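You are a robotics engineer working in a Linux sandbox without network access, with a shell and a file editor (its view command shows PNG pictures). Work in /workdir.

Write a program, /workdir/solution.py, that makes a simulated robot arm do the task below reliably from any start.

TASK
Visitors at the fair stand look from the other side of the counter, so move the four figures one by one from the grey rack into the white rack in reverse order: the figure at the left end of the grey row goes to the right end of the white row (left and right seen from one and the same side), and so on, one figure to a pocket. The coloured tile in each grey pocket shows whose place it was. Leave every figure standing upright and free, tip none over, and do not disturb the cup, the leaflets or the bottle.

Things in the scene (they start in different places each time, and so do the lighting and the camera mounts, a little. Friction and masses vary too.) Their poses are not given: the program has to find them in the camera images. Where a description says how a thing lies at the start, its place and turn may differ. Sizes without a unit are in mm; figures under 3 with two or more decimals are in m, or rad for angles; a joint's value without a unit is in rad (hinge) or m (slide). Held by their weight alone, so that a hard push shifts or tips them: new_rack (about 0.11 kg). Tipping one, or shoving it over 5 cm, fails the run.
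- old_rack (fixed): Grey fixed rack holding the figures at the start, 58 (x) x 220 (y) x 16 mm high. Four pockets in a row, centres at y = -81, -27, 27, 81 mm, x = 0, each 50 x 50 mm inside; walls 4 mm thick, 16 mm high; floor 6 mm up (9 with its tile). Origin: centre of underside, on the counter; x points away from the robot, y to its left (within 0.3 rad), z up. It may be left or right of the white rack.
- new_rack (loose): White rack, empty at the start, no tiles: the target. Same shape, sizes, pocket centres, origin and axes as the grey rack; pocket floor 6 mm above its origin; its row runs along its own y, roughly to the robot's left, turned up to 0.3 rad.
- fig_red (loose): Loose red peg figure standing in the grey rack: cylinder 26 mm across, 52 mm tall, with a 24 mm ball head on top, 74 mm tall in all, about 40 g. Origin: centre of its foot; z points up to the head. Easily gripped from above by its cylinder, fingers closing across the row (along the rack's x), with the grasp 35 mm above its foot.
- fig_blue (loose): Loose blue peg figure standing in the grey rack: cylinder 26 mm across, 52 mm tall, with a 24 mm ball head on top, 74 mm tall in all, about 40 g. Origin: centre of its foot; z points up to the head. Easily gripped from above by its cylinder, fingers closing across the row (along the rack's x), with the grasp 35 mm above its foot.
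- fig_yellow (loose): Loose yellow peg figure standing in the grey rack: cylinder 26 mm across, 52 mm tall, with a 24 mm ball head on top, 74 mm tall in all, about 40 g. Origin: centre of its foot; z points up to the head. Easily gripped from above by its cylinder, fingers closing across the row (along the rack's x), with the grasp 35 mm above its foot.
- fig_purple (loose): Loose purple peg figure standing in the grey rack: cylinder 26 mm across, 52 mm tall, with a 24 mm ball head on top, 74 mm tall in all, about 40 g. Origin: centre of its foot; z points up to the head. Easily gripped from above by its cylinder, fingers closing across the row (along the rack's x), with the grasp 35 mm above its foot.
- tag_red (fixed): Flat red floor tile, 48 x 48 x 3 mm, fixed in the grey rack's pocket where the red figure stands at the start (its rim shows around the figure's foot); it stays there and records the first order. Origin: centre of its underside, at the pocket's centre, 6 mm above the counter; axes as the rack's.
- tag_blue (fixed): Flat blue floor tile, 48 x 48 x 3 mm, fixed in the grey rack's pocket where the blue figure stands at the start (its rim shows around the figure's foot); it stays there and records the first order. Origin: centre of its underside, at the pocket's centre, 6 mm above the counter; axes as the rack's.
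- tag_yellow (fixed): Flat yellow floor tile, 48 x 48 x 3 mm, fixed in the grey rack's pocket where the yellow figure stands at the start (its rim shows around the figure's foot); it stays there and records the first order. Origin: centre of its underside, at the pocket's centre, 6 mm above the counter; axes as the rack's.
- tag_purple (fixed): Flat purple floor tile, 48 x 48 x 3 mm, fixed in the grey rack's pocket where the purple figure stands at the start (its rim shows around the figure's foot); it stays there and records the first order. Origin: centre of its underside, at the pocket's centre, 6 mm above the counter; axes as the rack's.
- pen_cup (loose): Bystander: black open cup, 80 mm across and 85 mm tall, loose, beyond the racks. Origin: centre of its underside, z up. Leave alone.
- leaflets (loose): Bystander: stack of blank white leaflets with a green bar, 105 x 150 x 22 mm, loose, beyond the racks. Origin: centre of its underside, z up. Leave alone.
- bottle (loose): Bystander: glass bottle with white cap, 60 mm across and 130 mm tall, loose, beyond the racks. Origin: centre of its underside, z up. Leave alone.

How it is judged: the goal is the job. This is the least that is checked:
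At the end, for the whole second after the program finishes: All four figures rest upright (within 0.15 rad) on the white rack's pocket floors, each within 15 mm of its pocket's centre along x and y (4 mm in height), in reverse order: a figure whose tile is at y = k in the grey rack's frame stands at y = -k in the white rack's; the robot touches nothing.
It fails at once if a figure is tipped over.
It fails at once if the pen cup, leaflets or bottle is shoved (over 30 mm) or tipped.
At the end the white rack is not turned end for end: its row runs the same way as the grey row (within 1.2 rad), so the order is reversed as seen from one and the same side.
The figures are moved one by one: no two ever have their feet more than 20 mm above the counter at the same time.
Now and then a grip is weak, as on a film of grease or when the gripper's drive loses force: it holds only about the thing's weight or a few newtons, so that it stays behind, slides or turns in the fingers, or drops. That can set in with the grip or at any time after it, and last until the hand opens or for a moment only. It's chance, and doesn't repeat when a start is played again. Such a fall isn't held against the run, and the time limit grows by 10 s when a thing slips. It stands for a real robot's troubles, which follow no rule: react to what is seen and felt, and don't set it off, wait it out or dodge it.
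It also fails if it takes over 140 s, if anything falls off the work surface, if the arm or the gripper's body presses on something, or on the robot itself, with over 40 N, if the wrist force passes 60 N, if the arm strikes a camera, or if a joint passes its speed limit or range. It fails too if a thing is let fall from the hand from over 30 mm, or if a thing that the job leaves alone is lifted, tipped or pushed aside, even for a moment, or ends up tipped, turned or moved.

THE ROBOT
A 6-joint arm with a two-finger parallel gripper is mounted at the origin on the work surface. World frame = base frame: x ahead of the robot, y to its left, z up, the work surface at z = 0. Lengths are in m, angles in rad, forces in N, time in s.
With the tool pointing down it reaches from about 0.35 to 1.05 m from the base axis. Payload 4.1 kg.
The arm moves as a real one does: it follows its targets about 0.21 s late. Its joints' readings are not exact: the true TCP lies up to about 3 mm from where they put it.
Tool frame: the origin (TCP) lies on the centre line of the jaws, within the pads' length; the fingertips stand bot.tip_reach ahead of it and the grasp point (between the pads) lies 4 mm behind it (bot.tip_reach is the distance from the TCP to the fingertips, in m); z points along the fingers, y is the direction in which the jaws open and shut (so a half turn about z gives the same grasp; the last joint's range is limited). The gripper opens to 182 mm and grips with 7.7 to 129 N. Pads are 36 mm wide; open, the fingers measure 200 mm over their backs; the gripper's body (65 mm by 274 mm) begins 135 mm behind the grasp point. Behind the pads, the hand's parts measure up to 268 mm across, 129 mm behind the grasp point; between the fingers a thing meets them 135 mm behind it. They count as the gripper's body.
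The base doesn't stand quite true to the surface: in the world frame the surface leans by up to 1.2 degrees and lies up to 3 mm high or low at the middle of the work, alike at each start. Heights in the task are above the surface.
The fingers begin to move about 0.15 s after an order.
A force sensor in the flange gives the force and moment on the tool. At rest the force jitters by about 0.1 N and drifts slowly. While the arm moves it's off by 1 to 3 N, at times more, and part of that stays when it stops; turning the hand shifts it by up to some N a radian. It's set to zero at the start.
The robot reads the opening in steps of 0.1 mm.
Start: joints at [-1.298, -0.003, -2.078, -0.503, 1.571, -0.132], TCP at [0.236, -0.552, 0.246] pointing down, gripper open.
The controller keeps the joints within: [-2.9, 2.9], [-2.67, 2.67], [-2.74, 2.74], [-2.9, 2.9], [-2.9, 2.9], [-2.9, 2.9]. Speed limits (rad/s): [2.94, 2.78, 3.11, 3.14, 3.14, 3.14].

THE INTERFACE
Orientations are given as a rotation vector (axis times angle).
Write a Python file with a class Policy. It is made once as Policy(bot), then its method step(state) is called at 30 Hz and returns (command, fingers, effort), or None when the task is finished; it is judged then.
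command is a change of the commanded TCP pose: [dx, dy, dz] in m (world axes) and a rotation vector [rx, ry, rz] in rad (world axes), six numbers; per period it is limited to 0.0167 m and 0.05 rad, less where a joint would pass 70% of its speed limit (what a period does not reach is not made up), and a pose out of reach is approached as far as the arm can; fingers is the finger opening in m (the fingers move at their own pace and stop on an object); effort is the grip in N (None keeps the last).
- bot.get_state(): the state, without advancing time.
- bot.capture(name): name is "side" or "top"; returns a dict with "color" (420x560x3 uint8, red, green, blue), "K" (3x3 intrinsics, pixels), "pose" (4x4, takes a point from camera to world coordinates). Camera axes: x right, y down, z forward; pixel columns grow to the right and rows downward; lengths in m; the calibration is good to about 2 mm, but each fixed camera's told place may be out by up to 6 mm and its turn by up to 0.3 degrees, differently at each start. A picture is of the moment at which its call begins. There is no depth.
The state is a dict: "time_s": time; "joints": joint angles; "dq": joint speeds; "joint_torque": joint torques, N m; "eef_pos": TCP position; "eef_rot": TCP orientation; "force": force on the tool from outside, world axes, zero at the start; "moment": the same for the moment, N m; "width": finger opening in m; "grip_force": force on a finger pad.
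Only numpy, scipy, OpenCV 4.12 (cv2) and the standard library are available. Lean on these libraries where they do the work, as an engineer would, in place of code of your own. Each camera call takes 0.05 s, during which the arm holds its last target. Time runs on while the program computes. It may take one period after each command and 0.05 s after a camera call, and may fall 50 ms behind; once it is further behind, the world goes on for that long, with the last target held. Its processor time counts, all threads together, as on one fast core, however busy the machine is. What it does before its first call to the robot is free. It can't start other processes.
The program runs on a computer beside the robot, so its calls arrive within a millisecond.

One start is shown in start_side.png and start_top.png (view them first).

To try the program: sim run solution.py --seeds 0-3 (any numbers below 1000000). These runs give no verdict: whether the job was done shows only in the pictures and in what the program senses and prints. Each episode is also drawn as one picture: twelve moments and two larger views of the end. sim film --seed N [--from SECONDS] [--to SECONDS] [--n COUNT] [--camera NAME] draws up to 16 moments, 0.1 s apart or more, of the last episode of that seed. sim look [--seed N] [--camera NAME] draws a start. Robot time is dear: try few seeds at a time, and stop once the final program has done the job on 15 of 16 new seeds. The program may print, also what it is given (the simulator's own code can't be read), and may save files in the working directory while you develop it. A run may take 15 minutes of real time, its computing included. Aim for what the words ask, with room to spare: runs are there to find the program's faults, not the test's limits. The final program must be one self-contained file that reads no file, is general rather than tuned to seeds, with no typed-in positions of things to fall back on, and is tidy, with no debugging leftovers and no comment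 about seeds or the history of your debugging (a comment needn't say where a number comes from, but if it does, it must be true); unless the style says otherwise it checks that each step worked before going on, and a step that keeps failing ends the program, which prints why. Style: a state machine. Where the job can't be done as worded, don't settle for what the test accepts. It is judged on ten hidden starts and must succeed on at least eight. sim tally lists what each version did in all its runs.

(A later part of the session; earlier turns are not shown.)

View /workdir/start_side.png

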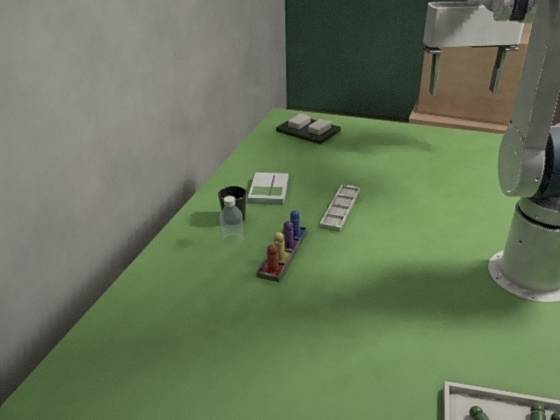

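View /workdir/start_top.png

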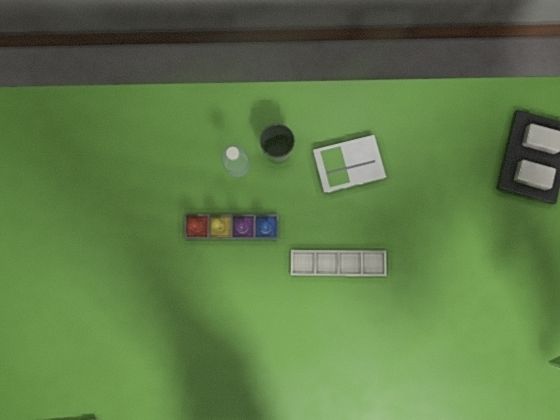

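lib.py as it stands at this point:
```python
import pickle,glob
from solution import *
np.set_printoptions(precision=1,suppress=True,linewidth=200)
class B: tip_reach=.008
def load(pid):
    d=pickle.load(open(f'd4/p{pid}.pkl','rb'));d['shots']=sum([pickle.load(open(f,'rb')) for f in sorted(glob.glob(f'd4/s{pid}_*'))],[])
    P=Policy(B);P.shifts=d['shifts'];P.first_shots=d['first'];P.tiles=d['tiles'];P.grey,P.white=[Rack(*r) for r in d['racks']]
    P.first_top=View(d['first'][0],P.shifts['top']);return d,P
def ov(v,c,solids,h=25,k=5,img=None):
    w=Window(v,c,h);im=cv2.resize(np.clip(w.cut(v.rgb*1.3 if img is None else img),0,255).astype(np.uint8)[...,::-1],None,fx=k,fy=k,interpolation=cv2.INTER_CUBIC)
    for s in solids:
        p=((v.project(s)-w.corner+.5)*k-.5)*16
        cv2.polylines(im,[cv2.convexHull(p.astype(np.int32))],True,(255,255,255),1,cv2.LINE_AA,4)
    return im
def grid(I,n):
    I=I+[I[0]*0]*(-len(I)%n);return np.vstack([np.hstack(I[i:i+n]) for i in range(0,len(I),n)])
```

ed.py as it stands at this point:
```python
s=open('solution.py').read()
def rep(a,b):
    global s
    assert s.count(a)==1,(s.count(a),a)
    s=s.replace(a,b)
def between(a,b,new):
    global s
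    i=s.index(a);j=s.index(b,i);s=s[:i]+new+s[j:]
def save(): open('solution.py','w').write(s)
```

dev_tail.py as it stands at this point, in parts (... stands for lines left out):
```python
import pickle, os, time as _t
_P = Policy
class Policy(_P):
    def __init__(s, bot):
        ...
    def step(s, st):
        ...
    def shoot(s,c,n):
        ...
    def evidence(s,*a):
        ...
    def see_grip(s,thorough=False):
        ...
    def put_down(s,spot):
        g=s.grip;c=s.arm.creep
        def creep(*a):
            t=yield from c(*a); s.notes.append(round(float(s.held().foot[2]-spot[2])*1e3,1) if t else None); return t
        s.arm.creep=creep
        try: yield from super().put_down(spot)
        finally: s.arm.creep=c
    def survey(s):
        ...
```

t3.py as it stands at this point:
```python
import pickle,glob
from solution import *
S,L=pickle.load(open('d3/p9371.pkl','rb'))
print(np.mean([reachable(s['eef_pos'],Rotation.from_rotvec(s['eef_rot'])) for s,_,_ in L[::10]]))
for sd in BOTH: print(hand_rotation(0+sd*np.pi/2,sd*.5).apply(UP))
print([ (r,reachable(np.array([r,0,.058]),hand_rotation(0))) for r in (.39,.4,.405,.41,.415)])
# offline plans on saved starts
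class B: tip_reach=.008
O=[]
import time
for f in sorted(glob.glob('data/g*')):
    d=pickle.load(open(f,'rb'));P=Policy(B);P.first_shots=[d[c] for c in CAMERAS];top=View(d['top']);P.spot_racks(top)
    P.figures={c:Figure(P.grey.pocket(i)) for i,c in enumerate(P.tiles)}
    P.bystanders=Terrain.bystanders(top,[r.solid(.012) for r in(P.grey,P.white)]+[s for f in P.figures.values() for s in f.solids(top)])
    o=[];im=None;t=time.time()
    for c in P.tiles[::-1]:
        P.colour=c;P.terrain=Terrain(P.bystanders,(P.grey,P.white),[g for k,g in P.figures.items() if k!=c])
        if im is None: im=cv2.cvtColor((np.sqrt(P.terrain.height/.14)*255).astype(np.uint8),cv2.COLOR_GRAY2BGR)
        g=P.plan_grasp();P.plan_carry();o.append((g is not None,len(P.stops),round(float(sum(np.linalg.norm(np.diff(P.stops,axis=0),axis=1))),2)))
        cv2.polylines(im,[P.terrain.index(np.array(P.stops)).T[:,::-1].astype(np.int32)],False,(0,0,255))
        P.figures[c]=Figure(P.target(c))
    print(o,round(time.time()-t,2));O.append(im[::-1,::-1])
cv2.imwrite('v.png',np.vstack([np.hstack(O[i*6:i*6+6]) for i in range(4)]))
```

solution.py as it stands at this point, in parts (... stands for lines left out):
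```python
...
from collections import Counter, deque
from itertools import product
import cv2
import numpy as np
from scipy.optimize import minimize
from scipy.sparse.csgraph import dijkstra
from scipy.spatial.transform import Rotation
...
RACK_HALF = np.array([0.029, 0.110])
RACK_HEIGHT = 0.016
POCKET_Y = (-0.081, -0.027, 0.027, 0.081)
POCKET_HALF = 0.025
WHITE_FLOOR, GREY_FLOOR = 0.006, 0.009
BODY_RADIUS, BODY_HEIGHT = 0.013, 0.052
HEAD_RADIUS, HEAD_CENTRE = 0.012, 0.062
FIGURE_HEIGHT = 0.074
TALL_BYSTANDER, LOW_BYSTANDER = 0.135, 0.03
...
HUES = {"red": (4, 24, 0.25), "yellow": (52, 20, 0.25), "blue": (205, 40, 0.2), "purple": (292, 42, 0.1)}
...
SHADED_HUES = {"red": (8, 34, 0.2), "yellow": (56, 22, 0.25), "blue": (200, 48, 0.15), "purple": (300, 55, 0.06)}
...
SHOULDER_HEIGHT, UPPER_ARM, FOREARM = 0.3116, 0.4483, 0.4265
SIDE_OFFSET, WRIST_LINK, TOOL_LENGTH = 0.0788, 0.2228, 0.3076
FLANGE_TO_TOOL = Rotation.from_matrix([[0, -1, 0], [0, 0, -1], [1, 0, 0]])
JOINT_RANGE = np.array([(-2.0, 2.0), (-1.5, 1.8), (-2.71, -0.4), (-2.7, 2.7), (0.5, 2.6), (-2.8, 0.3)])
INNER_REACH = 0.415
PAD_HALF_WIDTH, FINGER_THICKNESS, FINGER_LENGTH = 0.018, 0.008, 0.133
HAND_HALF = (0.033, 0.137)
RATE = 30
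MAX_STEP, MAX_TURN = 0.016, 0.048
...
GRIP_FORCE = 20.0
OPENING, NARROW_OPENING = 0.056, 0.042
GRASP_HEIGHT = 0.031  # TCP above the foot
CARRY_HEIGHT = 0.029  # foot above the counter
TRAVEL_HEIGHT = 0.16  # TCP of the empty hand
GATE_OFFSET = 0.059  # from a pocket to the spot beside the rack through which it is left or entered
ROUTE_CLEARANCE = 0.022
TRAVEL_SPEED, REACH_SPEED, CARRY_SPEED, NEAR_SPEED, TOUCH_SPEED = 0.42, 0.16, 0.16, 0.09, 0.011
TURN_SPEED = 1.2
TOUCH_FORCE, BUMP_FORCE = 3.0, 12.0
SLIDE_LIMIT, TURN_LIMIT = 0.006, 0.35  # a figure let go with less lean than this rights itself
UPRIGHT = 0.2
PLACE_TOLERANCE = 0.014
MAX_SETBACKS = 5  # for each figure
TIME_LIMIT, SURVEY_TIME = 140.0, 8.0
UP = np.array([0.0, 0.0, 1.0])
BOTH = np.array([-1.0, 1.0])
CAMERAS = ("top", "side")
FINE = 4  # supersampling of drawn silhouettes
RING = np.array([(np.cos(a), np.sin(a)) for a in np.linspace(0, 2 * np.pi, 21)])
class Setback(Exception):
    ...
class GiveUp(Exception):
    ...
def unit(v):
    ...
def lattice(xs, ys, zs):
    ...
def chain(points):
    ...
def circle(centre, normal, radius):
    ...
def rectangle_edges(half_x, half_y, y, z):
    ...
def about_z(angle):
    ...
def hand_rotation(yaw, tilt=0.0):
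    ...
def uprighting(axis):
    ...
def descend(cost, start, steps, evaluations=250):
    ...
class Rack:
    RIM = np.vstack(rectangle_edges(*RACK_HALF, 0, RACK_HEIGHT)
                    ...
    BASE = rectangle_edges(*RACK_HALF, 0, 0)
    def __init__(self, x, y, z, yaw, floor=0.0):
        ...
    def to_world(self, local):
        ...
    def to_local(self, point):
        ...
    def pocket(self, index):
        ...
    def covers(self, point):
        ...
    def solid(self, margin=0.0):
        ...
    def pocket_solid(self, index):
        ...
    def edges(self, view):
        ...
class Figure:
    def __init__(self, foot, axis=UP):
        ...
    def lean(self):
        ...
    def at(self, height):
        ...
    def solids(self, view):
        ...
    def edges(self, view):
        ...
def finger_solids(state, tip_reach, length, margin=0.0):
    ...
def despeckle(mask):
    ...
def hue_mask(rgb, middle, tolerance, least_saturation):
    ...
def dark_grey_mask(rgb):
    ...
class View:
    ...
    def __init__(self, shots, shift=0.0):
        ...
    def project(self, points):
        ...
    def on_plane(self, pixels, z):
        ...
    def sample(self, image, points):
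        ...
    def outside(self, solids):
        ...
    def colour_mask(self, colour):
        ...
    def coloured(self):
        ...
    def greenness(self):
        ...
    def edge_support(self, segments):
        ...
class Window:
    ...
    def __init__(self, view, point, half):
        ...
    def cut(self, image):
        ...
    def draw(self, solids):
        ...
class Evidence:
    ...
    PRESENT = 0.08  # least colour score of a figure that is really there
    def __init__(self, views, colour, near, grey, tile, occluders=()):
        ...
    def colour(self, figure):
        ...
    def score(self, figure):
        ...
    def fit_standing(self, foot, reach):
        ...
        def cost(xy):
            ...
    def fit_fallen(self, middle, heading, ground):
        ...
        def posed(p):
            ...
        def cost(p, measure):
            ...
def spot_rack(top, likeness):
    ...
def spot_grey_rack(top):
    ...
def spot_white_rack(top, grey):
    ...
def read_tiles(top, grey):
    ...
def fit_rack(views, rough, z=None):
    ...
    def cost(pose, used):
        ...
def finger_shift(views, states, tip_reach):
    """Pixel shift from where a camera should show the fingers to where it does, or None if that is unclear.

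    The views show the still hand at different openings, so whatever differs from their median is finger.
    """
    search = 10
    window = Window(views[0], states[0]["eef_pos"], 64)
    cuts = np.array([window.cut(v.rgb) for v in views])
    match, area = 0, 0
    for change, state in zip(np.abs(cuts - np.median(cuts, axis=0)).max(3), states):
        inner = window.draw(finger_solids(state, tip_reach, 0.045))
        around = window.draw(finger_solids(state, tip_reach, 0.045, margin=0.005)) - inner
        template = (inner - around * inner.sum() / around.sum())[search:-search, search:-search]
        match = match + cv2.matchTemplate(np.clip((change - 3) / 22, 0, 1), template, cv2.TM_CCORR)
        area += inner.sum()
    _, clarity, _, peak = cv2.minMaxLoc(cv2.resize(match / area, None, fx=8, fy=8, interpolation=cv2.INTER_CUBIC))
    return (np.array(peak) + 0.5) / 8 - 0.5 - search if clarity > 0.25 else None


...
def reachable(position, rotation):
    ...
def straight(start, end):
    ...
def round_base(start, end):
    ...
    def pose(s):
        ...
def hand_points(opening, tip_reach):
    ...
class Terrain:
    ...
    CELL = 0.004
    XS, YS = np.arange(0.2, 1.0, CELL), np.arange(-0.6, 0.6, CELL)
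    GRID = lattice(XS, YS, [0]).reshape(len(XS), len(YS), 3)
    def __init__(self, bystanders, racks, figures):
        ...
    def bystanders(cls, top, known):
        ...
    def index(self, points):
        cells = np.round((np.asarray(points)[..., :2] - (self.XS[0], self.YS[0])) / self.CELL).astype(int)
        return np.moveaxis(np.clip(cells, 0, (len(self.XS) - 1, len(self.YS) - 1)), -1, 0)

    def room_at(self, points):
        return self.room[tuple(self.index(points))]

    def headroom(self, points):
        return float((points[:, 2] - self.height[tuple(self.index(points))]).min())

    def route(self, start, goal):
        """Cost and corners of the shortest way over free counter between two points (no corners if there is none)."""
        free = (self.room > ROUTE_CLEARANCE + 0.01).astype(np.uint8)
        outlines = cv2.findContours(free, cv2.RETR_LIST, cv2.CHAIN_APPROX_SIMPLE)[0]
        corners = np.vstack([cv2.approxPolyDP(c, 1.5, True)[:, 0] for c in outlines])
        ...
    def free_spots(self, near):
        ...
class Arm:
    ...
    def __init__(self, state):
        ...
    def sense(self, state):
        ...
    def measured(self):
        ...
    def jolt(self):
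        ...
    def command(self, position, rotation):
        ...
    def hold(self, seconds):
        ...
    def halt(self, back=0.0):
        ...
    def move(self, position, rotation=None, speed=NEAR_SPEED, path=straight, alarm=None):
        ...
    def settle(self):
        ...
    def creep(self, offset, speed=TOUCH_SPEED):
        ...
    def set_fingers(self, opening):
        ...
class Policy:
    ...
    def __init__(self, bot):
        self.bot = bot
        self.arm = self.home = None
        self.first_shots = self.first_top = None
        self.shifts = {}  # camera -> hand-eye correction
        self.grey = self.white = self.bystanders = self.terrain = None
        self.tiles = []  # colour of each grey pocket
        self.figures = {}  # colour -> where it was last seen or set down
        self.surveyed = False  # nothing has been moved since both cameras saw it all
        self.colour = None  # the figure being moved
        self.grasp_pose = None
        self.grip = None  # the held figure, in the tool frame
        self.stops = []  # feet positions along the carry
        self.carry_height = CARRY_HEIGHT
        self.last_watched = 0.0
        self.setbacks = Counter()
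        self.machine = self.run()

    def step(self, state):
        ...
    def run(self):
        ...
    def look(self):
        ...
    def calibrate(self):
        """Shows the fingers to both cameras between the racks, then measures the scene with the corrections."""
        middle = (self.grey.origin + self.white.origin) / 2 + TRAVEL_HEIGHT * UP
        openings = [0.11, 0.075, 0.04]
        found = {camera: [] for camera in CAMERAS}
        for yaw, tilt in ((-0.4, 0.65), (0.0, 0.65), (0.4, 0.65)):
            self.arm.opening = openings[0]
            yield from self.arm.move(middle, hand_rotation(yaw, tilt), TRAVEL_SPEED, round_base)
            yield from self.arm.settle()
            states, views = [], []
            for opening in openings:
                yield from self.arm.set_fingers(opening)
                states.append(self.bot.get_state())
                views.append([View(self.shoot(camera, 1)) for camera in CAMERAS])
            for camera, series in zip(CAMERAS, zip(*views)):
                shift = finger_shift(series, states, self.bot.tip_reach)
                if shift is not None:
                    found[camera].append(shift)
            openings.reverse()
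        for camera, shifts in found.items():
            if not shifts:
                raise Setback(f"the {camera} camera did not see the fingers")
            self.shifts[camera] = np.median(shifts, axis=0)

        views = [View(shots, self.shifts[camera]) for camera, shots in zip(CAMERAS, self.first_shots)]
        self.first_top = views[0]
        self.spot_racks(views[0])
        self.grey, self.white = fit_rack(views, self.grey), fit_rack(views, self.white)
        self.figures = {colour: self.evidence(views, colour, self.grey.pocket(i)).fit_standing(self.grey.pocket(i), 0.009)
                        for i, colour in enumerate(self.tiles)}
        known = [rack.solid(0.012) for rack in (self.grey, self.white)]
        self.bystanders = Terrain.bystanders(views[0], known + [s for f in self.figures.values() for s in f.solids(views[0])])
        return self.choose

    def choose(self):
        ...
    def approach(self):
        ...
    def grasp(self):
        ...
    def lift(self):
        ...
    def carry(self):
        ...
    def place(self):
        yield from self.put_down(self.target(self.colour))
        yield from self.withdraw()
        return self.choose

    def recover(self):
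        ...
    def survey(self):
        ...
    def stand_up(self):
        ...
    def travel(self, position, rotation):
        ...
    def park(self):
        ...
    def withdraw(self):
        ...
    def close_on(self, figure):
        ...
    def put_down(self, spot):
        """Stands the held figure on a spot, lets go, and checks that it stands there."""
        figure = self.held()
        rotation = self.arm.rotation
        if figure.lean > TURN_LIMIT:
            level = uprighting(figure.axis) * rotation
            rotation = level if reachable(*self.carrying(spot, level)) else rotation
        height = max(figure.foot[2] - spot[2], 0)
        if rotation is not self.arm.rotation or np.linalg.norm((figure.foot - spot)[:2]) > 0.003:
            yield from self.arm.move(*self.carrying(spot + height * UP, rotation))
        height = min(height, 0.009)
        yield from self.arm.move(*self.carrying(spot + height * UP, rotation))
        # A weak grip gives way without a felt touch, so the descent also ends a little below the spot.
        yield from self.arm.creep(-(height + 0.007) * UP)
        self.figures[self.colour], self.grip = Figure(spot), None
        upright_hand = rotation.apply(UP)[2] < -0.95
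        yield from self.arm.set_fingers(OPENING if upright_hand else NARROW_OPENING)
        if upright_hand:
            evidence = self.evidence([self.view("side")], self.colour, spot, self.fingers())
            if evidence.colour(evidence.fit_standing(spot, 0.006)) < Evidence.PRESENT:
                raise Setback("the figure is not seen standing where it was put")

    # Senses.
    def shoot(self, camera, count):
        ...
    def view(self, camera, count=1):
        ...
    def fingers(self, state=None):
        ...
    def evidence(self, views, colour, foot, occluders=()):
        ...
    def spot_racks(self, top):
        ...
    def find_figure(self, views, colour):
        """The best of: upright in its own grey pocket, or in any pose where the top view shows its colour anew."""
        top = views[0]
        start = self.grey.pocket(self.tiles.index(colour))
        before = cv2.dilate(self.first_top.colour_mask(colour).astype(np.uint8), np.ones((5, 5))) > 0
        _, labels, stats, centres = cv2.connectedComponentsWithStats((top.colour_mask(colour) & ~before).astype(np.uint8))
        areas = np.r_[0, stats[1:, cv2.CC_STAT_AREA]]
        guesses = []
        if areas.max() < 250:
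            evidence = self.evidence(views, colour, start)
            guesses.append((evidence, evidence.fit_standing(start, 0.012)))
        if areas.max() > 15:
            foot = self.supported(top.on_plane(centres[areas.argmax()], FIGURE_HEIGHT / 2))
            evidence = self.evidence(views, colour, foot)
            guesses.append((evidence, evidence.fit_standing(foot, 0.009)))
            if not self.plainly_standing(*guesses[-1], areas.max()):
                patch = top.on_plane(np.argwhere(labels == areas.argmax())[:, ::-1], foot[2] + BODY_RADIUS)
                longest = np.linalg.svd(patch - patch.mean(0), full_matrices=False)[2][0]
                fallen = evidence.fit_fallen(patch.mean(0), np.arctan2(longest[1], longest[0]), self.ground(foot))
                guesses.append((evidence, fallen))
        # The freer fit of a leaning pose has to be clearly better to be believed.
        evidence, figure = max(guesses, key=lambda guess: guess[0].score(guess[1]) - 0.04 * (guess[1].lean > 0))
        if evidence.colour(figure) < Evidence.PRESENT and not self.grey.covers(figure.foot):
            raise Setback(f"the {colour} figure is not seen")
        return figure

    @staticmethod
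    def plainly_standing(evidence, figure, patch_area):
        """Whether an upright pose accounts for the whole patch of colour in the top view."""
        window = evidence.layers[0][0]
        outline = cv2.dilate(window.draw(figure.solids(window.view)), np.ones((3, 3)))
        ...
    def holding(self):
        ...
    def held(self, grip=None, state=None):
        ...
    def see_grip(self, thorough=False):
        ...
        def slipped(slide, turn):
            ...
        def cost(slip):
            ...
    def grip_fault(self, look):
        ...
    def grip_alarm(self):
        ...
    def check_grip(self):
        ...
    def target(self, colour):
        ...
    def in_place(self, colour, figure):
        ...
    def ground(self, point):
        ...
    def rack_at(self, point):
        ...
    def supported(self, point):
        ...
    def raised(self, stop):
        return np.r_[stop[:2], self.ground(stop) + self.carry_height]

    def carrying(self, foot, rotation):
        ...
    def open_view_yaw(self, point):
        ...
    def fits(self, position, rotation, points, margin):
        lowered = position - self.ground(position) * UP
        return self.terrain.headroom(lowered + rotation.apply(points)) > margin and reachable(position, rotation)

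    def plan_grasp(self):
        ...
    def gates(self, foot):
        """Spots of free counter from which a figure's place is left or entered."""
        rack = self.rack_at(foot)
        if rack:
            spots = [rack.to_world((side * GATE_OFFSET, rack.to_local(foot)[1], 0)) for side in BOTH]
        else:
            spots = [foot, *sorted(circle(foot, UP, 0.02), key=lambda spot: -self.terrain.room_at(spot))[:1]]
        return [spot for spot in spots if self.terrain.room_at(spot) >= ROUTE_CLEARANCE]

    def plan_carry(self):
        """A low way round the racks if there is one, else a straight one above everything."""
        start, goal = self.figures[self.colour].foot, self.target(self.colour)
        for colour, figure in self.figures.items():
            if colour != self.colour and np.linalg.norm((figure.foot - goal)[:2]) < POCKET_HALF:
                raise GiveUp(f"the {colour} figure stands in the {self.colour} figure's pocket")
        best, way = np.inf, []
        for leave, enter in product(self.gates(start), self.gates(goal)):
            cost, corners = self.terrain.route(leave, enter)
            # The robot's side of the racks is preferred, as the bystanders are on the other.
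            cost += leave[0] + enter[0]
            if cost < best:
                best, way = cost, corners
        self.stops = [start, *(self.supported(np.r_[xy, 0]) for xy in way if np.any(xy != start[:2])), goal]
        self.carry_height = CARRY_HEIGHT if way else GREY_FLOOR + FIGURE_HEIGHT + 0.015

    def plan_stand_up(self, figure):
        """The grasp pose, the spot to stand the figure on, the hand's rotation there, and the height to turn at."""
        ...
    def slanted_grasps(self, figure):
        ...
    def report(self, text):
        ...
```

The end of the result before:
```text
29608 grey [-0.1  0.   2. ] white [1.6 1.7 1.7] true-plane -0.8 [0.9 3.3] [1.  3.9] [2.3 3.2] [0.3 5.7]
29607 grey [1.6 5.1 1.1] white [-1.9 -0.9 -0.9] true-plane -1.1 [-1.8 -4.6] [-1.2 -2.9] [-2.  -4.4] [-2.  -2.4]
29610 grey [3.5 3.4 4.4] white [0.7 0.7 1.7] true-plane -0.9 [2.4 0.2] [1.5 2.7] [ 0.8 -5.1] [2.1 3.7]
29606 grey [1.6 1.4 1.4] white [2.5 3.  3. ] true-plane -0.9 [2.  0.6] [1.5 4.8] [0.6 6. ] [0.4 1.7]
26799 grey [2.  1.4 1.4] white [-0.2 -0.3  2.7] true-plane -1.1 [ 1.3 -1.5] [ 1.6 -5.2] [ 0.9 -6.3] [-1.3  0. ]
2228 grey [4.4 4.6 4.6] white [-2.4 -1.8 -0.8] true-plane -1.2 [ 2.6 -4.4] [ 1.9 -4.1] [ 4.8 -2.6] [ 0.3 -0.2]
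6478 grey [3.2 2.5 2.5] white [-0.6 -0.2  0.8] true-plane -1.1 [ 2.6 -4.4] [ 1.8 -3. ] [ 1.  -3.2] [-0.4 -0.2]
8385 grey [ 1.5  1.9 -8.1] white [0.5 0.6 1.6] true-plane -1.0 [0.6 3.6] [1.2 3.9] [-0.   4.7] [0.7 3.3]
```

```bash
cd /workdir; cat > t5.py <<'E'
from lib import *
for pid in (29608,29607,29610,29606,26799,2228,6478,8385):
    d,P=load(pid);V=[View(f,P.shifts[c]) for f,c in zip(d['first'],CAMERAS)]
    w0=fit_rack(V,spot_white_rack(V[0],P.grey))
    F=[[((P.evidence(U,c,P.grey.pocket(i)).fit_standing(P.grey.pocket(i),.009).foot-P.grey.pocket(i))@P.grey.axes)[1]*1e3 for i,c in enumerate(P.tiles)] for U in (V,V[:1],V[1:])]
    print(pid,P.grey.origin*1e3,P.white.origin*1e3,(P.white.origin-w0.origin)*1e3,*np.array(F))
E
python3 t5.py
```

```text
29608 [ 558.7 -142.3   -1.1] [624.2 258.8   3.9] [-0.3 -0.1 -0. ] [ -3.9  -6.5  -4.4 -10.9] [ -5.2  -9.6  -4.6 -11. ] [-1.2 -3.8 -7.4 -2.7]
29607 [548.1 220.5   3.5] [ 492.7 -132.2   -3. ] [ 0.6 -0.4  0. ] [ 5.4 -2.6 -2.   2.4] [ 5.3 -2.5  0.7  0.8] [ 5.  -8.  -1.1  3. ]
29610 [ 544.6 -186.4    2.1] [502.2 165.2   2. ] [ 1.3  0.  -0. ] [-0.9 -4.7  3.8 -6.9] [-4.7 -8.4 -6.1 -9.6] [  2.6  -2.4   1.6 -10.5]
29606 [ 544.2 -185.1    0.2] [521.3 124.4   3.5] [-0.1 -0.3 -0. ] [-3.5 -1.  -7.  -4.6] [-7.1 -3.4 -6.5 -4.6] [-1.  -3.6 -8.2 -2.8]
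26799 [472.2 210.1   3.6] [ 459.5 -206.9   -1.9] [0.2 0.4 0. ] [-1.5  2.4 -4.9 -0.4] [-7.8  3.3 -3.2  0.1] [-1.7  1.8 -6.5 -1.5]
2228 [431.6 311.    6.7] [639.5 -61.9  -2.7] [ 0.7 -0.2  0. ] [ 4.7  2.7 -4.5  2.6] [ 5.1  2.8 -2.1  3.1] [ 4.5 -3.6 -8.2  2. ]
6478 [632.8 275.3   5.6] [ 628.4 -256.2   -2.4] [-0.4 -0.  -0. ] [-3.8  1.9  4.6 -3.9] [-3.7  3.   5.  -6.5] [-4.8  0.9  3.6 -4.3]
8385 [ 509.3 -233.9   -0.4] [478.9  60.    1. ] [ 0.1 -0.5  0. ] [-2.9 -5.3 -4.7 -7.7] [-3.4 -6.1 -4.8 -7.3] [-1.7 -3.5 -1.  -7.1]
```

```bash
cd /workdir; cat solution.py > p2.py; cat >> p2.py <<'E'

import pickle,os
class Policy(Policy):
    def calibrate(self):
        np.set_printoptions(precision=1,suppress=True)
        openings=[0.11,0.075,0.04];D=[];top=View(self.first_shots[0])
        for rack in sorted((self.grey,self.white),key=lambda r:r.origin[1]):
          spot=rack.origin+.17*UP
          tilt=.65+np.arctan2(spot[1]-top.centre[1],top.centre[2]-spot[2])
          for yaw in (-.3,0,.3):
            self.arm.opening = openings[0]
            if not reachable(spot,hand_rotation(yaw,tilt)): print('unreach',spot,yaw,tilt);continue
            yield from self.arm.move(spot, hand_rotation(yaw, tilt), TRAVEL_SPEED, round_base)
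            yield from self.arm.settle()
            states, shots = [], []
            for opening in openings:
                yield from self.arm.set_fingers(opening)
                states.append(self.bot.get_state())
                shots.append([self.shoot(camera, 1) for camera in CAMERAS])
            print(round(self.arm.state['time_s'],1),spot*1e3,yaw,[finger_shift([View(x) for x in series], states, self.bot.tip_reach) for series in zip(*shots)])
            D.append((states,shots));openings.reverse()
        pickle.dump((D,self.first_shots),open('d2/c%d.pkl'%os.getpid(),'wb'));print(os.getpid())
E
sim run p2.py --seeds 8-9,13-14 | grep -v -e drawn -e printed
```

```text
seed 8: ran (19.47 s, 0.33 s of it while the program computed)
  peaks (forces smoothed over 0.04 s; joint_speed as a share of its limit): {'wrist_N': 2.09, 'joint_speed': 0.62}
    4.6 [ 560.2 -145.7  170. ] -0.3 [array([ 2.4, -0.3]), array([ 1.6, -1.8])]
    6.6 [ 560.2 -145.7  170. ] 0 [array([ 1.6, -0.3]), array([ 1.7, -1.8])]
    8.7 [ 560.2 -145.7  170. ] 0.3 [array([ 2.4, -0.3]), array([ 1.8, -1.6])]
    12.5 [629.2 256.3 170. ] -0.3 [array([ 2.3, -1.6]), array([ 1.8, -2.2])]
    15.0 [629.2 256.3 170. ] 0 [array([ 1.3, -1.7]), array([ 1.9, -2.6])]
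    18.1 [629.2 256.3 170. ] 0.3 [array([ 1.4, -1.6]), array([ 1.8, -2.8])]
    5725
seed 9: ran (19.2 s, 0.33 s of it while the program computed)
  peaks (forces smoothed over 0.04 s; joint_speed as a share of its limit): {'wrist_N': 2.07, 'joint_speed': 0.63}
    4.5 [ 500.6 -131.2  170. ] -0.3 [array([-0.8, -3.3]), array([-3.2,  3.7])]
    6.6 [ 500.6 -131.2  170. ] 0 [array([-0.4, -3.4]), array([-2.9,  3.4])]
    8.7 [ 500.6 -131.2  170. ] 0.3 [array([-0.6, -3.4]), array([-1.4,  4.2])]
    12.5 [557.6 222.8 170. ] -0.3 [array([-0.8, -4.6]), array([-4.2,  2.9])]
    15.7 [557.6 222.8 170. ] 0 [array([-1.2, -4.7]), array([  0.7, -10.3])]
    17.8 [557.6 222.8 170. ] 0.3 [array([-0.7, -4.3]), array([-2.3,  4.2])]
    5729
seed 13: ran (16.3 s, 0.3 s of it while the program computed)
  peaks (forces smoothed over 0.04 s; joint_speed as a share of its limit): {'wrist_N': 2.43, 'joint_speed': 0.54}
    4.6 [643.4 -61.7 170. ] -0.3 [array([-0.4, -2.4]), array([ 0.4, -0.3])]
    6.6 [643.4 -61.7 170. ] 0 [array([-0.3, -2.4]), array([0.4, 0.2])]
    8.7 [643.4 -61.7 170. ] 0.3 [array([-0.4, -2.3]), array([0.6, 0.2])]
    unreach [0.4 0.3 0.2] -0.3 0.9719326564764411
    11.8 [436.4 316.3 170. ] 0 [array([-1.1, -2.6]), array([ 0.4, -0.6])]
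    14.9 [436.4 316.3 170. ] 0.3 [array([-1.3, -2.4]), array([ 0.8, -0.7])]
    5728
seed 14: ran (18.87 s, 0.3 s of it while the program computed)
  peaks (forces smoothed over 0.04 s; joint_speed as a share of its limit): {'wrist_N': 2.15, 'joint_speed': 0.6}
    4.5 [ 624.4 -250.   170. ] -0.3 [array([-2.3,  0.7]), array([-1.6,  0.1])]
    6.6 [ 624.4 -250.   170. ] 0 [array([-1.4,  0.7]), array([-1.2, -0.2])]
    8.7 [ 624.4 -250.   170. ] 0.3 [array([-1.3,  0.8]), array([ -0.9, -10.3])]
    12.1 [630.4 281.  170. ] -0.3 [array([-1.4,  0.6]), array([-2.1, -0.3])]
    15.3 [630.4 281.  170. ] 0 [array([-2.4,  0.3]), array([-1.6, -0.9])]
    17.5 [630.4 281.  170. ] 0.3 [array([-2.6,  0.7]), array([-1.3, -0.6])]
    5727
4 run
```

```bash
cd /workdir; python3 - <<'E'
from ed import *
rep('''    return (np.array(peak) + 0.5) / 8 - 0.5 - search if clarity > 0.25 else None''','''    shift = (np.array(peak) + 0.5) / 8 - 0.5 - search
    return shift if clarity > 0.25 and np.abs(shift).max() < search - 1 else None''')
rep('''            if not shifts:
                raise Setback(f"the {camera} camera did not see the fingers")
            self.shifts[camera] = np.median(shifts, axis=0)
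''','''            agreed = [a for a in shifts if any(a is not b and np.abs(a - b).max() < 2 for b in shifts)]
            if not agreed:
                raise Setback(f"the {camera} camera did not see the fingers clearly")
            self.shifts[camera] = np.median(agreed, axis=0)
''')
rep('''        self.last_watched = 0.0
''','''        self.floor_error = 0.0  # how much higher the white rack was felt than seen
        self.last_watched = 0.0
''')
rep('''        yield from self.put_down(self.target(self.colour))
''','''        felt = yield from self.put_down(self.target(self.colour))
        self.floor_error = np.clip(felt, 0, 0.007)
''')
rep('''        """Stands the held figure on a spot, lets go, and checks that it stands there."""''','''        """Stands the held figure on a spot, lets go and checks it. Returns how far above the spot it came to rest."""''')
rep("min(height, 0.009)","min(height, 0.009 + self.floor_error)")
rep('''        self.figures[self.colour], self.grip = Figure(spot), None
''','''        felt = self.held().foot[2] - spot[2]
        self.figures[self.colour], self.grip = Figure(spot), None
''')
rep('''standing where it was put")
''','''standing where it was put")
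        return felt
''')
rep('''        return np.r_[stop[:2], self.ground(stop) + self.carry_height]''','''        to_grey, to_white = (np.linalg.norm(stop - rack.origin) for rack in (self.grey, self.white))
        return np.r_[stop[:2], self.ground(stop) + self.carry_height + self.floor_error * (to_white < to_grey)]''')
save()
s=open('dev_tail.py').read().replace("try: yield from super().put_down(spot)","try: return (yield from super().put_down(spot))")
s+='''    def plan_stand_up(s,f):
        t=_t.process_time();r=super().plan_stand_up(f)
        s.report('plan %s z %s spot %s z %s h %s cpu %.2f'%(np.round(r[0][0]*1e3),r[0][1].apply(UP).round(2),np.round(r[1]*1e3),r[2].apply(UP).round(2),r[3],_t.process_time()-t));return r
'''
open('dev_tail.py','w').write(s)
E
cat > inj_tail.py <<'E'

class Policy(Policy):
    injected=False
    def carry(s):
        if s.injected: return (yield from super().carry())
        s.injected=True
        rng=np.random.default_rng(int(s.grey.origin[0]*1e6))
        k=rng.integers(1,len(s.stops)-2);u=rng.uniform(0,1)
        for stop in s.stops[1:k+1]+[s.stops[k]*(1-u)+u*s.stops[k+1]]:
            yield from s.arm.move(*s.carrying(s.raised(stop),s.arm.rotation),CARRY_SPEED)
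        r=hand_rotation(rng.uniform(-.5,.5),rng.choice([-.55,.55]))
        p=s.carrying(s.raised(stop)-.014*UP,r)
        if not reachable(*p): r=hand_rotation(0,.55*np.sign(stop[1]));p=s.carrying(s.raised(stop)-.014*UP,r)
        yield from s.arm.move(*p); yield from s.arm.hold(.3)
        yield from s.arm.set_fingers(.05); yield from s.arm.hold(.3)
        raise Setback('INJECTED')
    def choose(s):
        if s.injected and s.in_place(s.tiles[-1],s.figures[s.tiles[-1]]): return s.report('test ok')
        return (yield from super().choose())
E
cat solution.py dev_tail.py inj_tail.py > inj.py; sim run inj.py --seeds 16-19 | grep -v -e printed
```

```text
seed 16: ran (54.17 s, 1.8 s of it while the program computed)
  peaks (forces smoothed over 0.04 s; joint_speed as a share of its limit): {'wrist_N': 18.11, 'joint_speed': 0.53}
    [ 19.4 s] red: carry: INJECTED
    [ 23.1 s] red: red at [463. -46.  14.] axis [0.23 0.97 0.04]
    [ 23.1 s] red: plan [469. -17.  24.] z [-0.14 -0.62 -0.77] spot [480. -40.   0.] z [ 0.17  0.73 -0.66] h 0.075 cpu 0.00
    [ 32.4 s] red: thorough (0.0, 0.0)
    [ 38.5 s] red: red at [481. -42.   0.] axis [0. 0. 1.]
    [ 52.9 s] red: test ok
    pid 14391 minw 25.4 ming 0.0 slide {0.0: 17, 2.5: 3} mincol 0.40 unseen 0 miss [2.3, 0.7]
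    final [('yellow', [178.5, 298.9], 0.0), ('purple', [201.2, 396.8], 0.0), ('blue', [207.4, 505.1], 0.0), ('red', [0.0, 0.0], 0.0)]
seed 17: ran (52.24 s, 1.97 s of it while the program computed)
  peaks (forces smoothed over 0.04 s; joint_speed as a share of its limit): {'wrist_N': 17.84, 'joint_speed': 0.37}
    [ 17.2 s] purple: carry: INJECTED
    [ 21.3 s] purple: purple at [455.  -2.  14.] axis [-0.06 -1.   -0.01]
    [ 21.3 s] purple: plan [453. -32.  22.] z [ 0.04  0.65 -0.76] spot [480.   0.   0.] z [-0.05 -0.76 -0.64] h 0.075 cpu 0.00
    [ 30.7 s] purple: thorough None
    [ 37.0 s] purple: purple at [481.   3.   0.] axis [0. 0. 1.]
    [ 50.9 s] purple: test ok
    pid 14392 minw 25.5 ming 0.0 slide {0.0: 17} mincol 0.28 unseen 1 miss [2.3, -0.4]
    final [('red', [14.6, -526.2], 0.0), ('blue', [24.2, -406.8], 0.0), ('yellow', [36.6, -315.9], 0.0), ('purple', [0.0, 0.0], 0.0)]
seed 18: stopped at 14.88 s: the program stopped with an error, or used up its computing time (14.88 s, 0.97 s of it while the program computed)
  peaks (forces smoothed over 0.04 s; joint_speed as a share of its limit): {'wrist_N': 2.71, 'joint_speed': 0.54}
    Traceback (most recent call last):
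      File "/workdir/inj.py", line 1140, in step
        r = super().step(st)
      File "/workdir/inj.py", line 672, in step
        return next(self.machine, None)
      File "/workdir/inj.py", line 678, in run
        state = yield from state()
                ^^^^^^^^^^^^^^^^^^
      File "/workdir/inj.py", line 1183, in carry
        k=rng.integers(1,len(s.stops)-2);u=rng.uniform(0,1)
      File "numpy/random/_generator.pyx", line 677, in numpy.random._generator.Generator.integers
      File "numpy/random/_bounded_integers.pyx", line 1334, in numpy.random._bounded_integers._rand_int64
    ValueError: low >= high
seed 19: ran (54.28 s, 1.94 s of it while the program computed)
  peaks (forces smoothed over 0.04 s; joint_speed as a share of its limit): {'wrist_N': 17.03, 'joint_speed': 0.61}
    [ 18.5 s] yellow: carry: INJECTED
    [ 22.4 s] yellow: yellow at [501.  26.  23.] axis [ 0.22  0.97 -0.1 ]
    [ 22.4 s] yellow: plan [508.  55.  30.] z [-0.15 -0.66 -0.73] spot [520.  40.   2.] z [ 0.18  0.77 -0.61] h 0.075 cpu 0.00
    [ 31.7 s] yellow: thorough (2.5, 0.01)
    [ 38.0 s] yellow: yellow at [522.  47.   2.] axis [0. 0. 1.]
    [ 53.0 s] yellow: test ok
    pid 14393 minw 24.9 ming 0.0 slide {0.0: 14, 2.5: 8} mincol 0.30 unseen 0 miss [0.5, 0.7]
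    final [('purple', [-22.1, 185.1], 0.0), ('blue', [-10.9, 287.9], 0.0), ('red', [6.5, 403.0], 0.0), ('yellow', [0.0, 0.0], 0.0)]
seed 16 drawn, picture: /workdir/pics/film_61_16.png
seed 17 drawn, picture: /workdir/pics/film_61_17.png
seed 18 drawn, picture: /workdir/pics/film_61_18.png
seed 19 drawn, picture: /workdir/pics/film_61_19.png
4 run
```

View /workdir/pics/film_61_19.png

```bash
cd /workdir; cat > a4.py <<'E'
from lib import *
import sys,time
I=[]
for pid in map(int,sys.argv[1:]):
    d,P=load(pid);S=d['shots']
    for i,s in enumerate(S):
        if s[1]=='top':
            V=[View(S[i+k][2],P.shifts[c]) for k,c in enumerate(CAMERAS)]
            for c in P.tiles:
                try: f=P.find_figure(V,c)
                except Setback as e: print(pid,e);continue
                if f.lean>0 or not P.rack_at(f.foot) :
                    e=P.evidence(V,c,f.foot);print(pid,c,f.foot*1e3,f.axis*10,round(P.ground(f.foot)*1e3,1),e.colour(f),e.score(f),'flipped',e.score(Figure(f.at(.074),-f.axis)))
                    I+=[ov(v,f.at(.035),f.solids(v),32) for v in V]
cv2.imwrite('v.png',grid(I,4))
E
python3 a4.py 14391 14392 14393
```

View /workdir/v.png

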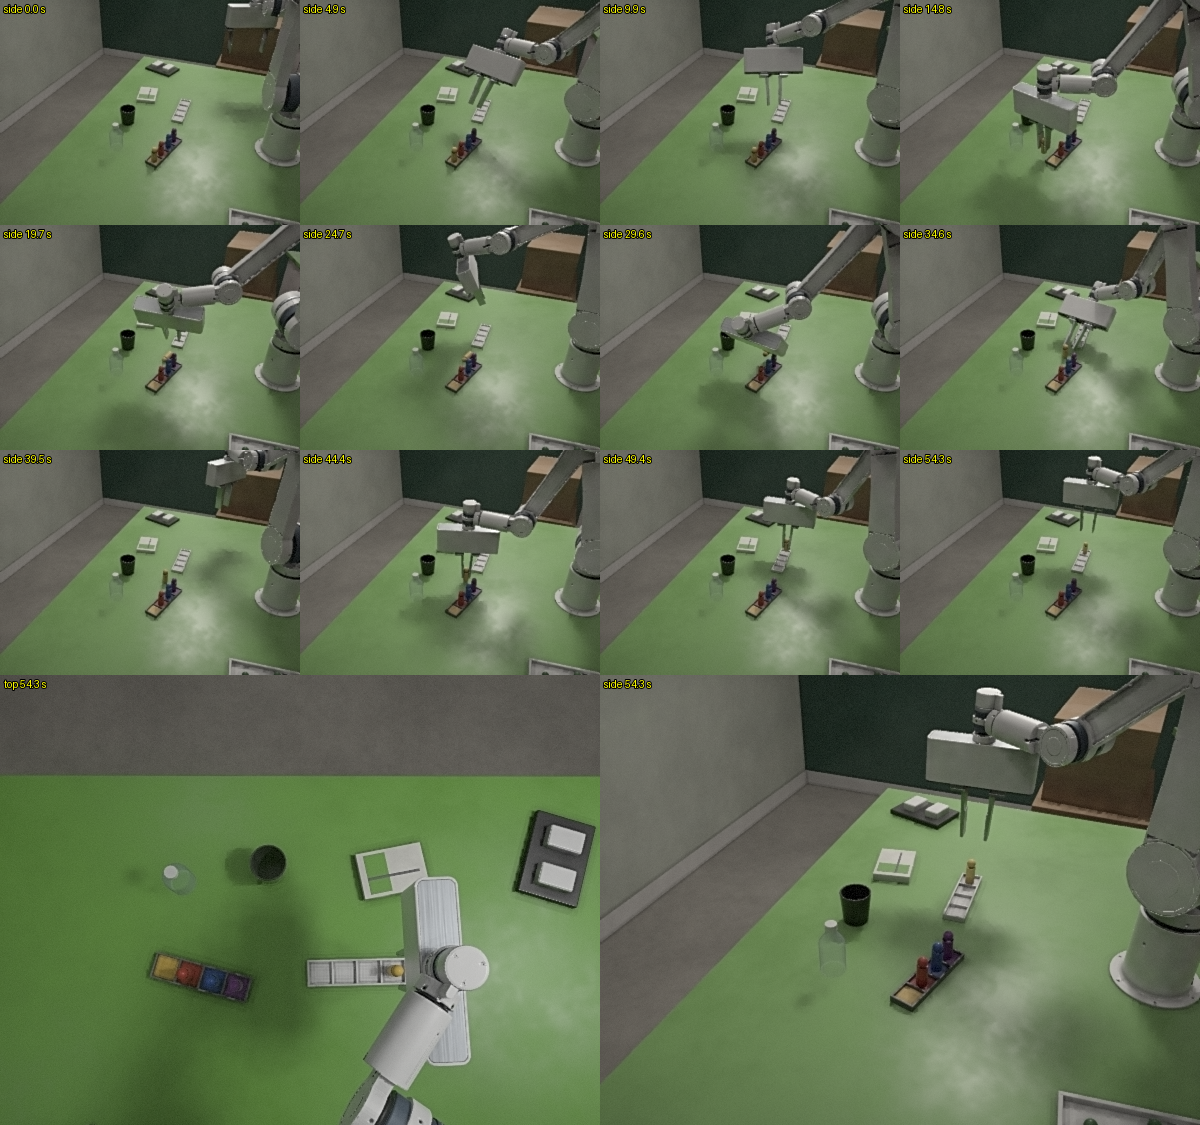

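```text
14391 red [462.9 -46.3  14.2] [2.2 9.7 0.4] 0.2 0.8128260974529145 1.0201569495842315 flipped 0.8654534755635566
14391 red [480.8 -42.    0.3] [ 0.  0. 10.] 0.3 0.4120841940429702 0.852642975602132 flipped 0.7993501164859249
14392 purple [454.6  -2.   13.8] [ -0.6 -10.   -0.1] 0.2 0.6559104848859189 0.8881331846346836 flipped 0.7997393995097826
14392 purple [481.1   2.7   0.3] [ 0.  0. 10.] 0.3 0.3480281237405176 0.732980608281314 flipped 0.6993708732693951
14393 yellow [500.8  26.1  23.3] [ 2.2  9.7 -1. ] 1.9 0.8255648102589996 0.941916129134958 flipped 0.8135610008727574
14393 yellow [522.3  46.9   2.2] [ 0.  0. 10.] 2.2 0.5722967609069082 0.8161692652753296 flipped 0.7582035010463891
```

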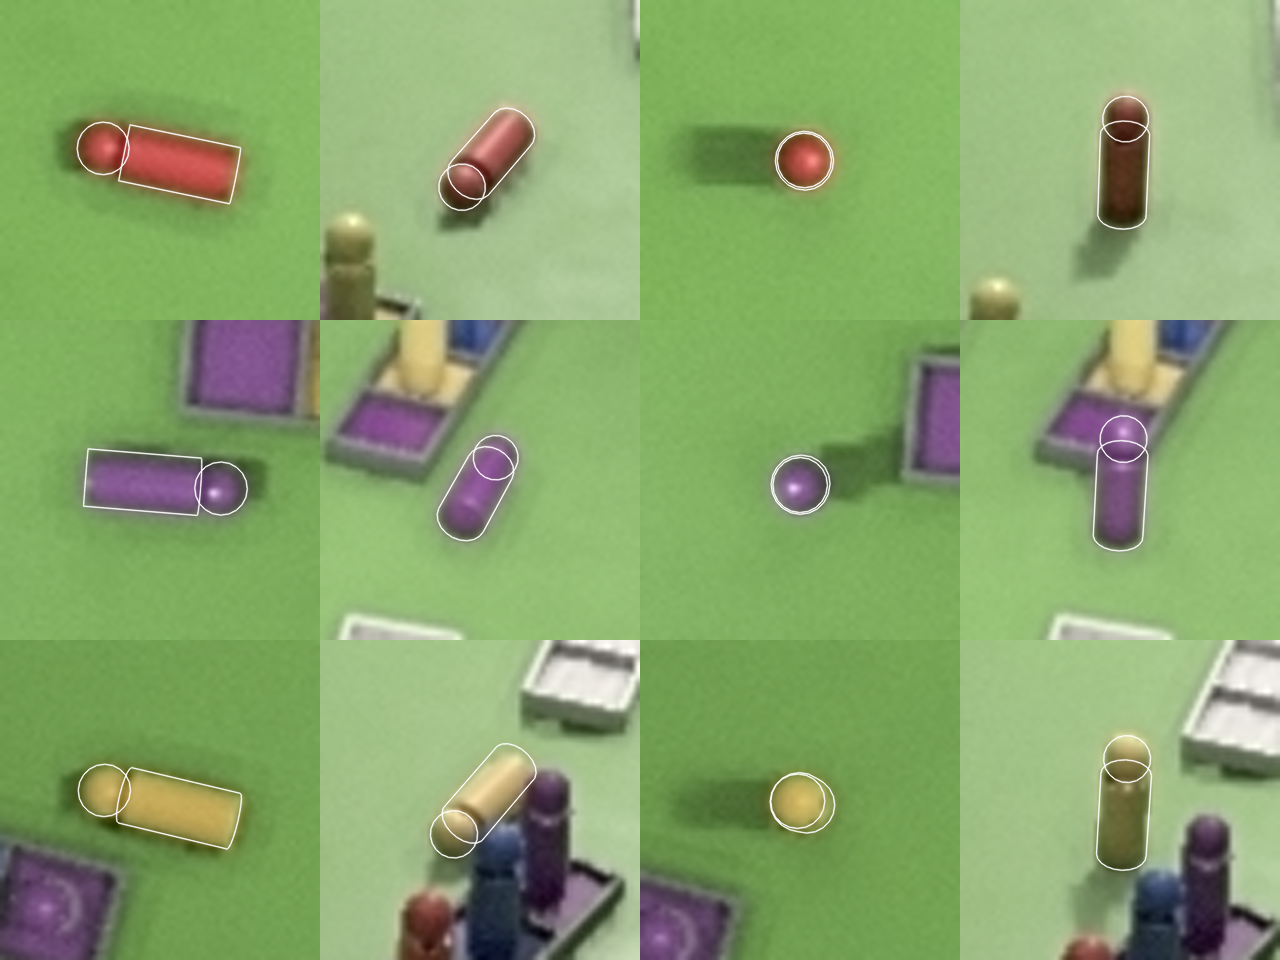

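```bash
cd /workdir; python3 - <<'E'
from ed import *
rep('''            spots = [rack.to_world((side * GATE_OFFSET, rack.to_local(foot)[1], 0)) for side in BOTH]
''','''            y = rack.to_local(foot)[1]
            spots = [rack.to_world((side * GATE_OFFSET, y, 0)) for side in BOTH]
            if abs(y) > POCKET_Y[-1] - POCKET_HALF:
                spots.append(rack.to_world((0, np.sign(y) * (POCKET_Y[-1] + GATE_OFFSET), 0)))
''')
rep('''        self.carry_height = CARRY_HEIGHT if way else GREY_FLOOR + FIGURE_HEIGHT + 0.015
''','''        self.carry_height = CARRY_HEIGHT
        if not way:
            swept = np.linspace(start, goal, 100)[:, None] + circle(np.zeros(3), UP, 0.03)
            self.carry_height = max(CARRY_HEIGHT, self.terrain.height_at(swept).max() + 0.02)
''')
rep('''    def headroom(self, points):
        return float((points[:, 2] - self.height[tuple(self.index(points))]).min())
''','''    def height_at(self, points):
        return self.height[tuple(self.index(points))]
''')
rep('''        lowered = position - self.ground(position) * UP
        return self.terrain.headroom(lowered + rotation.apply(points)) > margin and reachable(position, rotation)''',
'''        """Whether the arm can take a pose with the given tool points more than `margin` above everything."""
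        points = position + rotation.apply(points)
        headroom = points[:, 2] - self.ground(position) - self.terrain.height_at(points)
        return headroom.min() > margin and reachable(position, rotation)''')
rep('''            raise Setback(f"the {colour} figure is not seen")
        return figure
''','''            raise Setback(f"the {colour} figure is not seen")
        if figure.lean > 1.0 and not any(self.rack_at(figure.at(h)) for h in np.linspace(0, FIGURE_HEIGHT, 8)):
            # Away from the racks a fallen figure lies flat on the counter.
            middle = top.on_plane(top.project(figure.at(FIGURE_HEIGHT / 2)), self.ground(figure.foot) + BODY_RADIUS)
            axis = unit(figure.axis * (1, 1, 0))
            return Figure(middle - axis * FIGURE_HEIGHT / 2, axis)
        return figure
''')
save()
E
sed -i 's/P.terrain.index(np.array(P.stops))/P.terrain.index(np.array(P.stops))/' t3.py; python3 t3.py | tail -24 | cut -c1-90
cat > inj2_tail.py <<'E'

class Policy(Policy):
    """Loosens the fingers briefly once per figure, hiding that from the force reading."""
    def step(s,st):
        if not hasattr(s,'loose'): s.loose=0;s.hit=set();s.when=None;s.rng=np.random.default_rng(os.getpid());s.mask=0
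        if s.mask>0: st=dict(st,grip_force=20.,width=min(st['width'],.0255));s.mask-=1
        r=super().step(st)
        if r is None: return r
        if s.when is not None and s.grip is not None and s.held().foot is not None and np.linalg.norm((s.held().foot-s.when)[:2])<.012:
            s.when=None;s.loose=int(s.rng.choice([2,3,5,9]));s.mask=s.loose+9;s.report('INJECT %d %s'%(s.loose,s.kind))
        if s.loose>0: s.loose-=1;return r[0],.0265,r[2]
        return r
    def carry(s):
        if s.colour not in s.hit and len(s.hit)<2 and s.colour in s.tiles[1:3]:
            s.hit.add(s.colour);n=len(s.stops)-1;k=s.rng.choice([0,n-1,s.rng.integers(1,max(2,n-1)),s.rng.integers(1,max(2,n-1))]);u=s.rng.uniform(.1,.8)
            s.when=s.stops[k]*(1-u)+u*s.stops[k+1];s.kind='leg %d/%d %.1f'%(k,n,u)
        return (yield from super().carry())
E
cat solution.py dev_tail.py inj2_tail.py > inj.py; sim run inj.py --seeds 18,20-22 | grep -v -e printed -e drawn
```

```text
[(True, 4, 0.62), (True, 5, 0.52), (True, 5, 0.41), (True, 4, 0.24)] 0.14
[(True, 5, 0.65), (True, 5, 0.54), (True, 5, 0.44), (True, 4, 0.26)] 0.14
[(True, 4, 0.29), (True, 4, 0.4), (True, 4, 0.5), (True, 4, 0.61)] 0.12
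[(True, 5, 0.8), (True, 5, 0.7), (True, 5, 0.59), (True, 4, 0.42)] 0.12
[(True, 6, 0.7), (True, 6, 0.59), (True, 6, 0.48), (True, 4, 0.31)] 0.12
[(True, 5, 0.7), (True, 5, 0.61), (True, 4, 0.44), (True, 4, 0.36)] 0.09
[(True, 4, 0.18), (True, 6, 0.36), (True, 6, 0.46), (True, 6, 0.57)] 0.08
[(True, 4, 0.26), (True, 6, 0.44), (True, 6, 0.55), (True, 6, 0.66)] 0.1
[(True, 5, 0.76), (True, 5, 0.65), (True, 5, 0.54), (True, 4, 0.38)] 0.16
[(True, 2, 0.73), (True, 5, 0.75), (True, 5, 0.64), (True, 4, 0.41)] 0.11
[(True, 6, 0.65), (True, 6, 0.54), (True, 6, 0.43), (True, 4, 0.25)] 0.1
[(True, 4, 0.52), (True, 4, 0.42), (True, 4, 0.31), (True, 4, 0.2)] 0.08
[(True, 4, 0.78), (True, 4, 0.67), (True, 4, 0.57), (True, 4, 0.47)] 0.07
[(True, 4, 0.42), (True, 5, 0.61), (True, 5, 0.71), (True, 5, 0.81)] 0.16
[(True, 6, 0.59), (True, 6, 0.48), (True, 6, 0.37), (True, 4, 0.19)] 0.08
[(True, 4, 0.16), (True, 5, 0.34), (True, 5, 0.44), (True, 5, 0.55)] 0.1
[(True, 4, 0.34), (True, 4, 0.51), (True, 6, 0.62), (True, 6, 0.73)] 0.09
[(True, 4, 0.22), (True, 5, 0.37), (True, 5, 0.48), (True, 5, 0.59)] 0.07
[(True, 5, 0.72), (True, 5, 0.62), (True, 5, 0.52), (True, 4, 0.34)] 0.19
[(True, 4, 0.21), (True, 4, 0.44), (True, 5, 0.55), (True, 5, 0.65)] 0.16
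[(True, 4, 0.32), (True, 4, 0.38), (True, 4, 0.48), (True, 4, 0.58)] 0.09
[(True, 6, 0.67), (True, 6, 0.56), (True, 6, 0.45), (True, 4, 0.2)] 0.11
[(True, 4, 0.2), (True, 5, 0.38), (True, 5, 0.48), (True, 5, 0.59)] 0.13
[(True, 4, 0.31), (True, 5, 0.5), (True, 5, 0.6), (True, 5, 0.71)] 0.17
seed 18: ran (107.24 s, 2.67 s of it while the program computed)
  peaks (forces smoothed over 0.04 s; joint_speed as a share of its limit): {'wrist_N': 24.63, 'joint_speed': 0.54}
    [ 37.6 s] purple: INJECT 9 leg 1/4 0.5
    [ 38.4 s] purple: carry: the figure was lost
    [ 42.7 s] purple: purple at [431. 224.   4.] axis [0. 0. 1.]
    [ 66.0 s] red: INJECT 3 leg 1/4 0.5
    [ 66.6 s] red: carry: the figure has slid to its head
    [ 66.6 s] red: thorough (27.5, 0.0)
    [ 72.0 s] red: red at [439. 202.   4.] axis [0. 0. 1.]
    [105.0 s] blue: done: all four figures stand in the white rack in reverse order
    pid 27232 minw 0.5 ming 0.1 slide {0.0: 130, 35.0: 1, 2.5: 4, 27.5: 1} mincol 0.13 unseen 0 miss [-0.7, 0.6, 2.8, 1.0, 2.0]
    final [('blue', [-1.7, -2.6], 0.0), ('red', [-2.1, -2.2], 0.0), ('purple', [-0.7, 1.5], 0.0), ('yellow', [-3.6, -1.2], 0.0)]
seed 20: ran (103.1 s, 2.67 s of it while the program computed)
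  peaks (forces smoothed over 0.04 s; joint_speed as a share of its limit): {'wrist_N': 25.63, 'joint_speed': 0.45}
    [ 33.2 s] blue: INJECT 9 leg 1/3 0.2
    [ 34.0 s] blue: carry: the figure has slid to its head
    [ 34.0 s] blue: thorough (35.0, 0.0)
    [ 39.9 s] blue: blue at [519. 149.   3.] axis [0. 0. 1.]
    [ 64.0 s] red: INJECT 5 leg 1/3 0.5
    [ 64.7 s] red: carry: the figure has slid to its head
    [ 64.7 s] red: thorough (15.0, 0.0)
    [ 69.9 s] red: red at [494. -23.   0.] axis [0. 0. 1.]
    [100.9 s] yellow: done: all four figures stand in the white rack in reverse order
    pid 27233 minw 21.6 ming 19.7 slide {0.0: 112, 2.5: 6, 35.0: 2, 15.0: 1} mincol 0.21 unseen 0 miss [2.0, -5.3, 2.5, 16.0, 1.7, 4.5]
    final [('yellow', [-1.6, -6.6], 0.0), ('red', [-2.0, -2.3], 0.0), ('blue', [-3.4, -3.7], 0.0), ('purple', [-2.0, -0.3], 0.0)]
seed 21: ran (88.97 s, 2.23 s of it while the program computed)
  peaks (forces smoothed over 0.04 s; joint_speed as a share of its limit): {'wrist_N': 15.57, 'joint_speed': 0.29}
    [ 35.1 s] blue: INJECT 9 leg 3/4 0.5
    [ 35.9 s] blue: carry: the figure has moved in the fingers
    [ 35.9 s] blue: thorough (27.5, 0.0)
    [ 48.6 s] yellow: INJECT 3 leg 0/4 0.3
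    [ 49.3 s] yellow: carry: the figure has moved in the fingers
    [ 49.3 s] yellow: thorough (12.5, 0.01)
    [ 86.7 s] red: done: all four figures stand in the white rack in reverse order
    pid 27235 minw 24.6 ming 19.9 slide {0.0: 54, 2.5: 53, 5.0: 17, 7.5: 2, 20.0: 1, 25.0: 1, 27.5: 1, 12.5: 3} mincol 0.46 unseen 0 miss [-0.8, -4.0, 1.6, 1.0, 1.9]
    final [('red', [1.2, 5.3], 0.0), ('yellow', [1.4, 4.5], 0.0), ('blue', [1.1, 8.4], 0.0), ('purple', [0.7, 0.9], 0.0)]
seed 22: ran (94.92 s, 2.63 s of it while the program computed)
  peaks (forces smoothed over 0.04 s; joint_speed as a share of its limit): {'wrist_N': 24.93, 'joint_speed': 0.59}
    [ 31.1 s] red: INJECT 2 leg 1/5 0.8
    [ 31.7 s] red: carry: the figure has slid to its head
    [ 31.7 s] red: thorough (30.0, 0.0)
    [ 37.4 s] red: red at [491.  60.   3.] axis [0. 0. 1.]
    [ 58.3 s] blue: INJECT 9 leg 1/5 0.8
    [ 59.0 s] blue: carry: the figure has slid to its head
    [ 59.0 s] blue: thorough (27.5, 0.0)
    [ 64.7 s] blue: blue at [493.  50.   3.] axis [0. 0. 1.]
    [ 92.7 s] purple: done: all four figures stand in the white rack in reverse order
    pid 27236 minw 22.9 ming 3.8 slide {0.0: 81, 2.5: 6, 5.0: 8, 30.0: 1, 25.0: 1, 27.5: 1} mincol 0.23 unseen 0 miss [3.4, -2.1, 2.7, 0.7, 3.0, 5.9]
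    final [('purple', [-0.0, -7.2], 0.0), ('blue', [0.3, -1.5], 0.0), ('red', [0.2, -2.1], 0.0), ('yellow', [0.7, -4.9], 0.0)]
4 run
```

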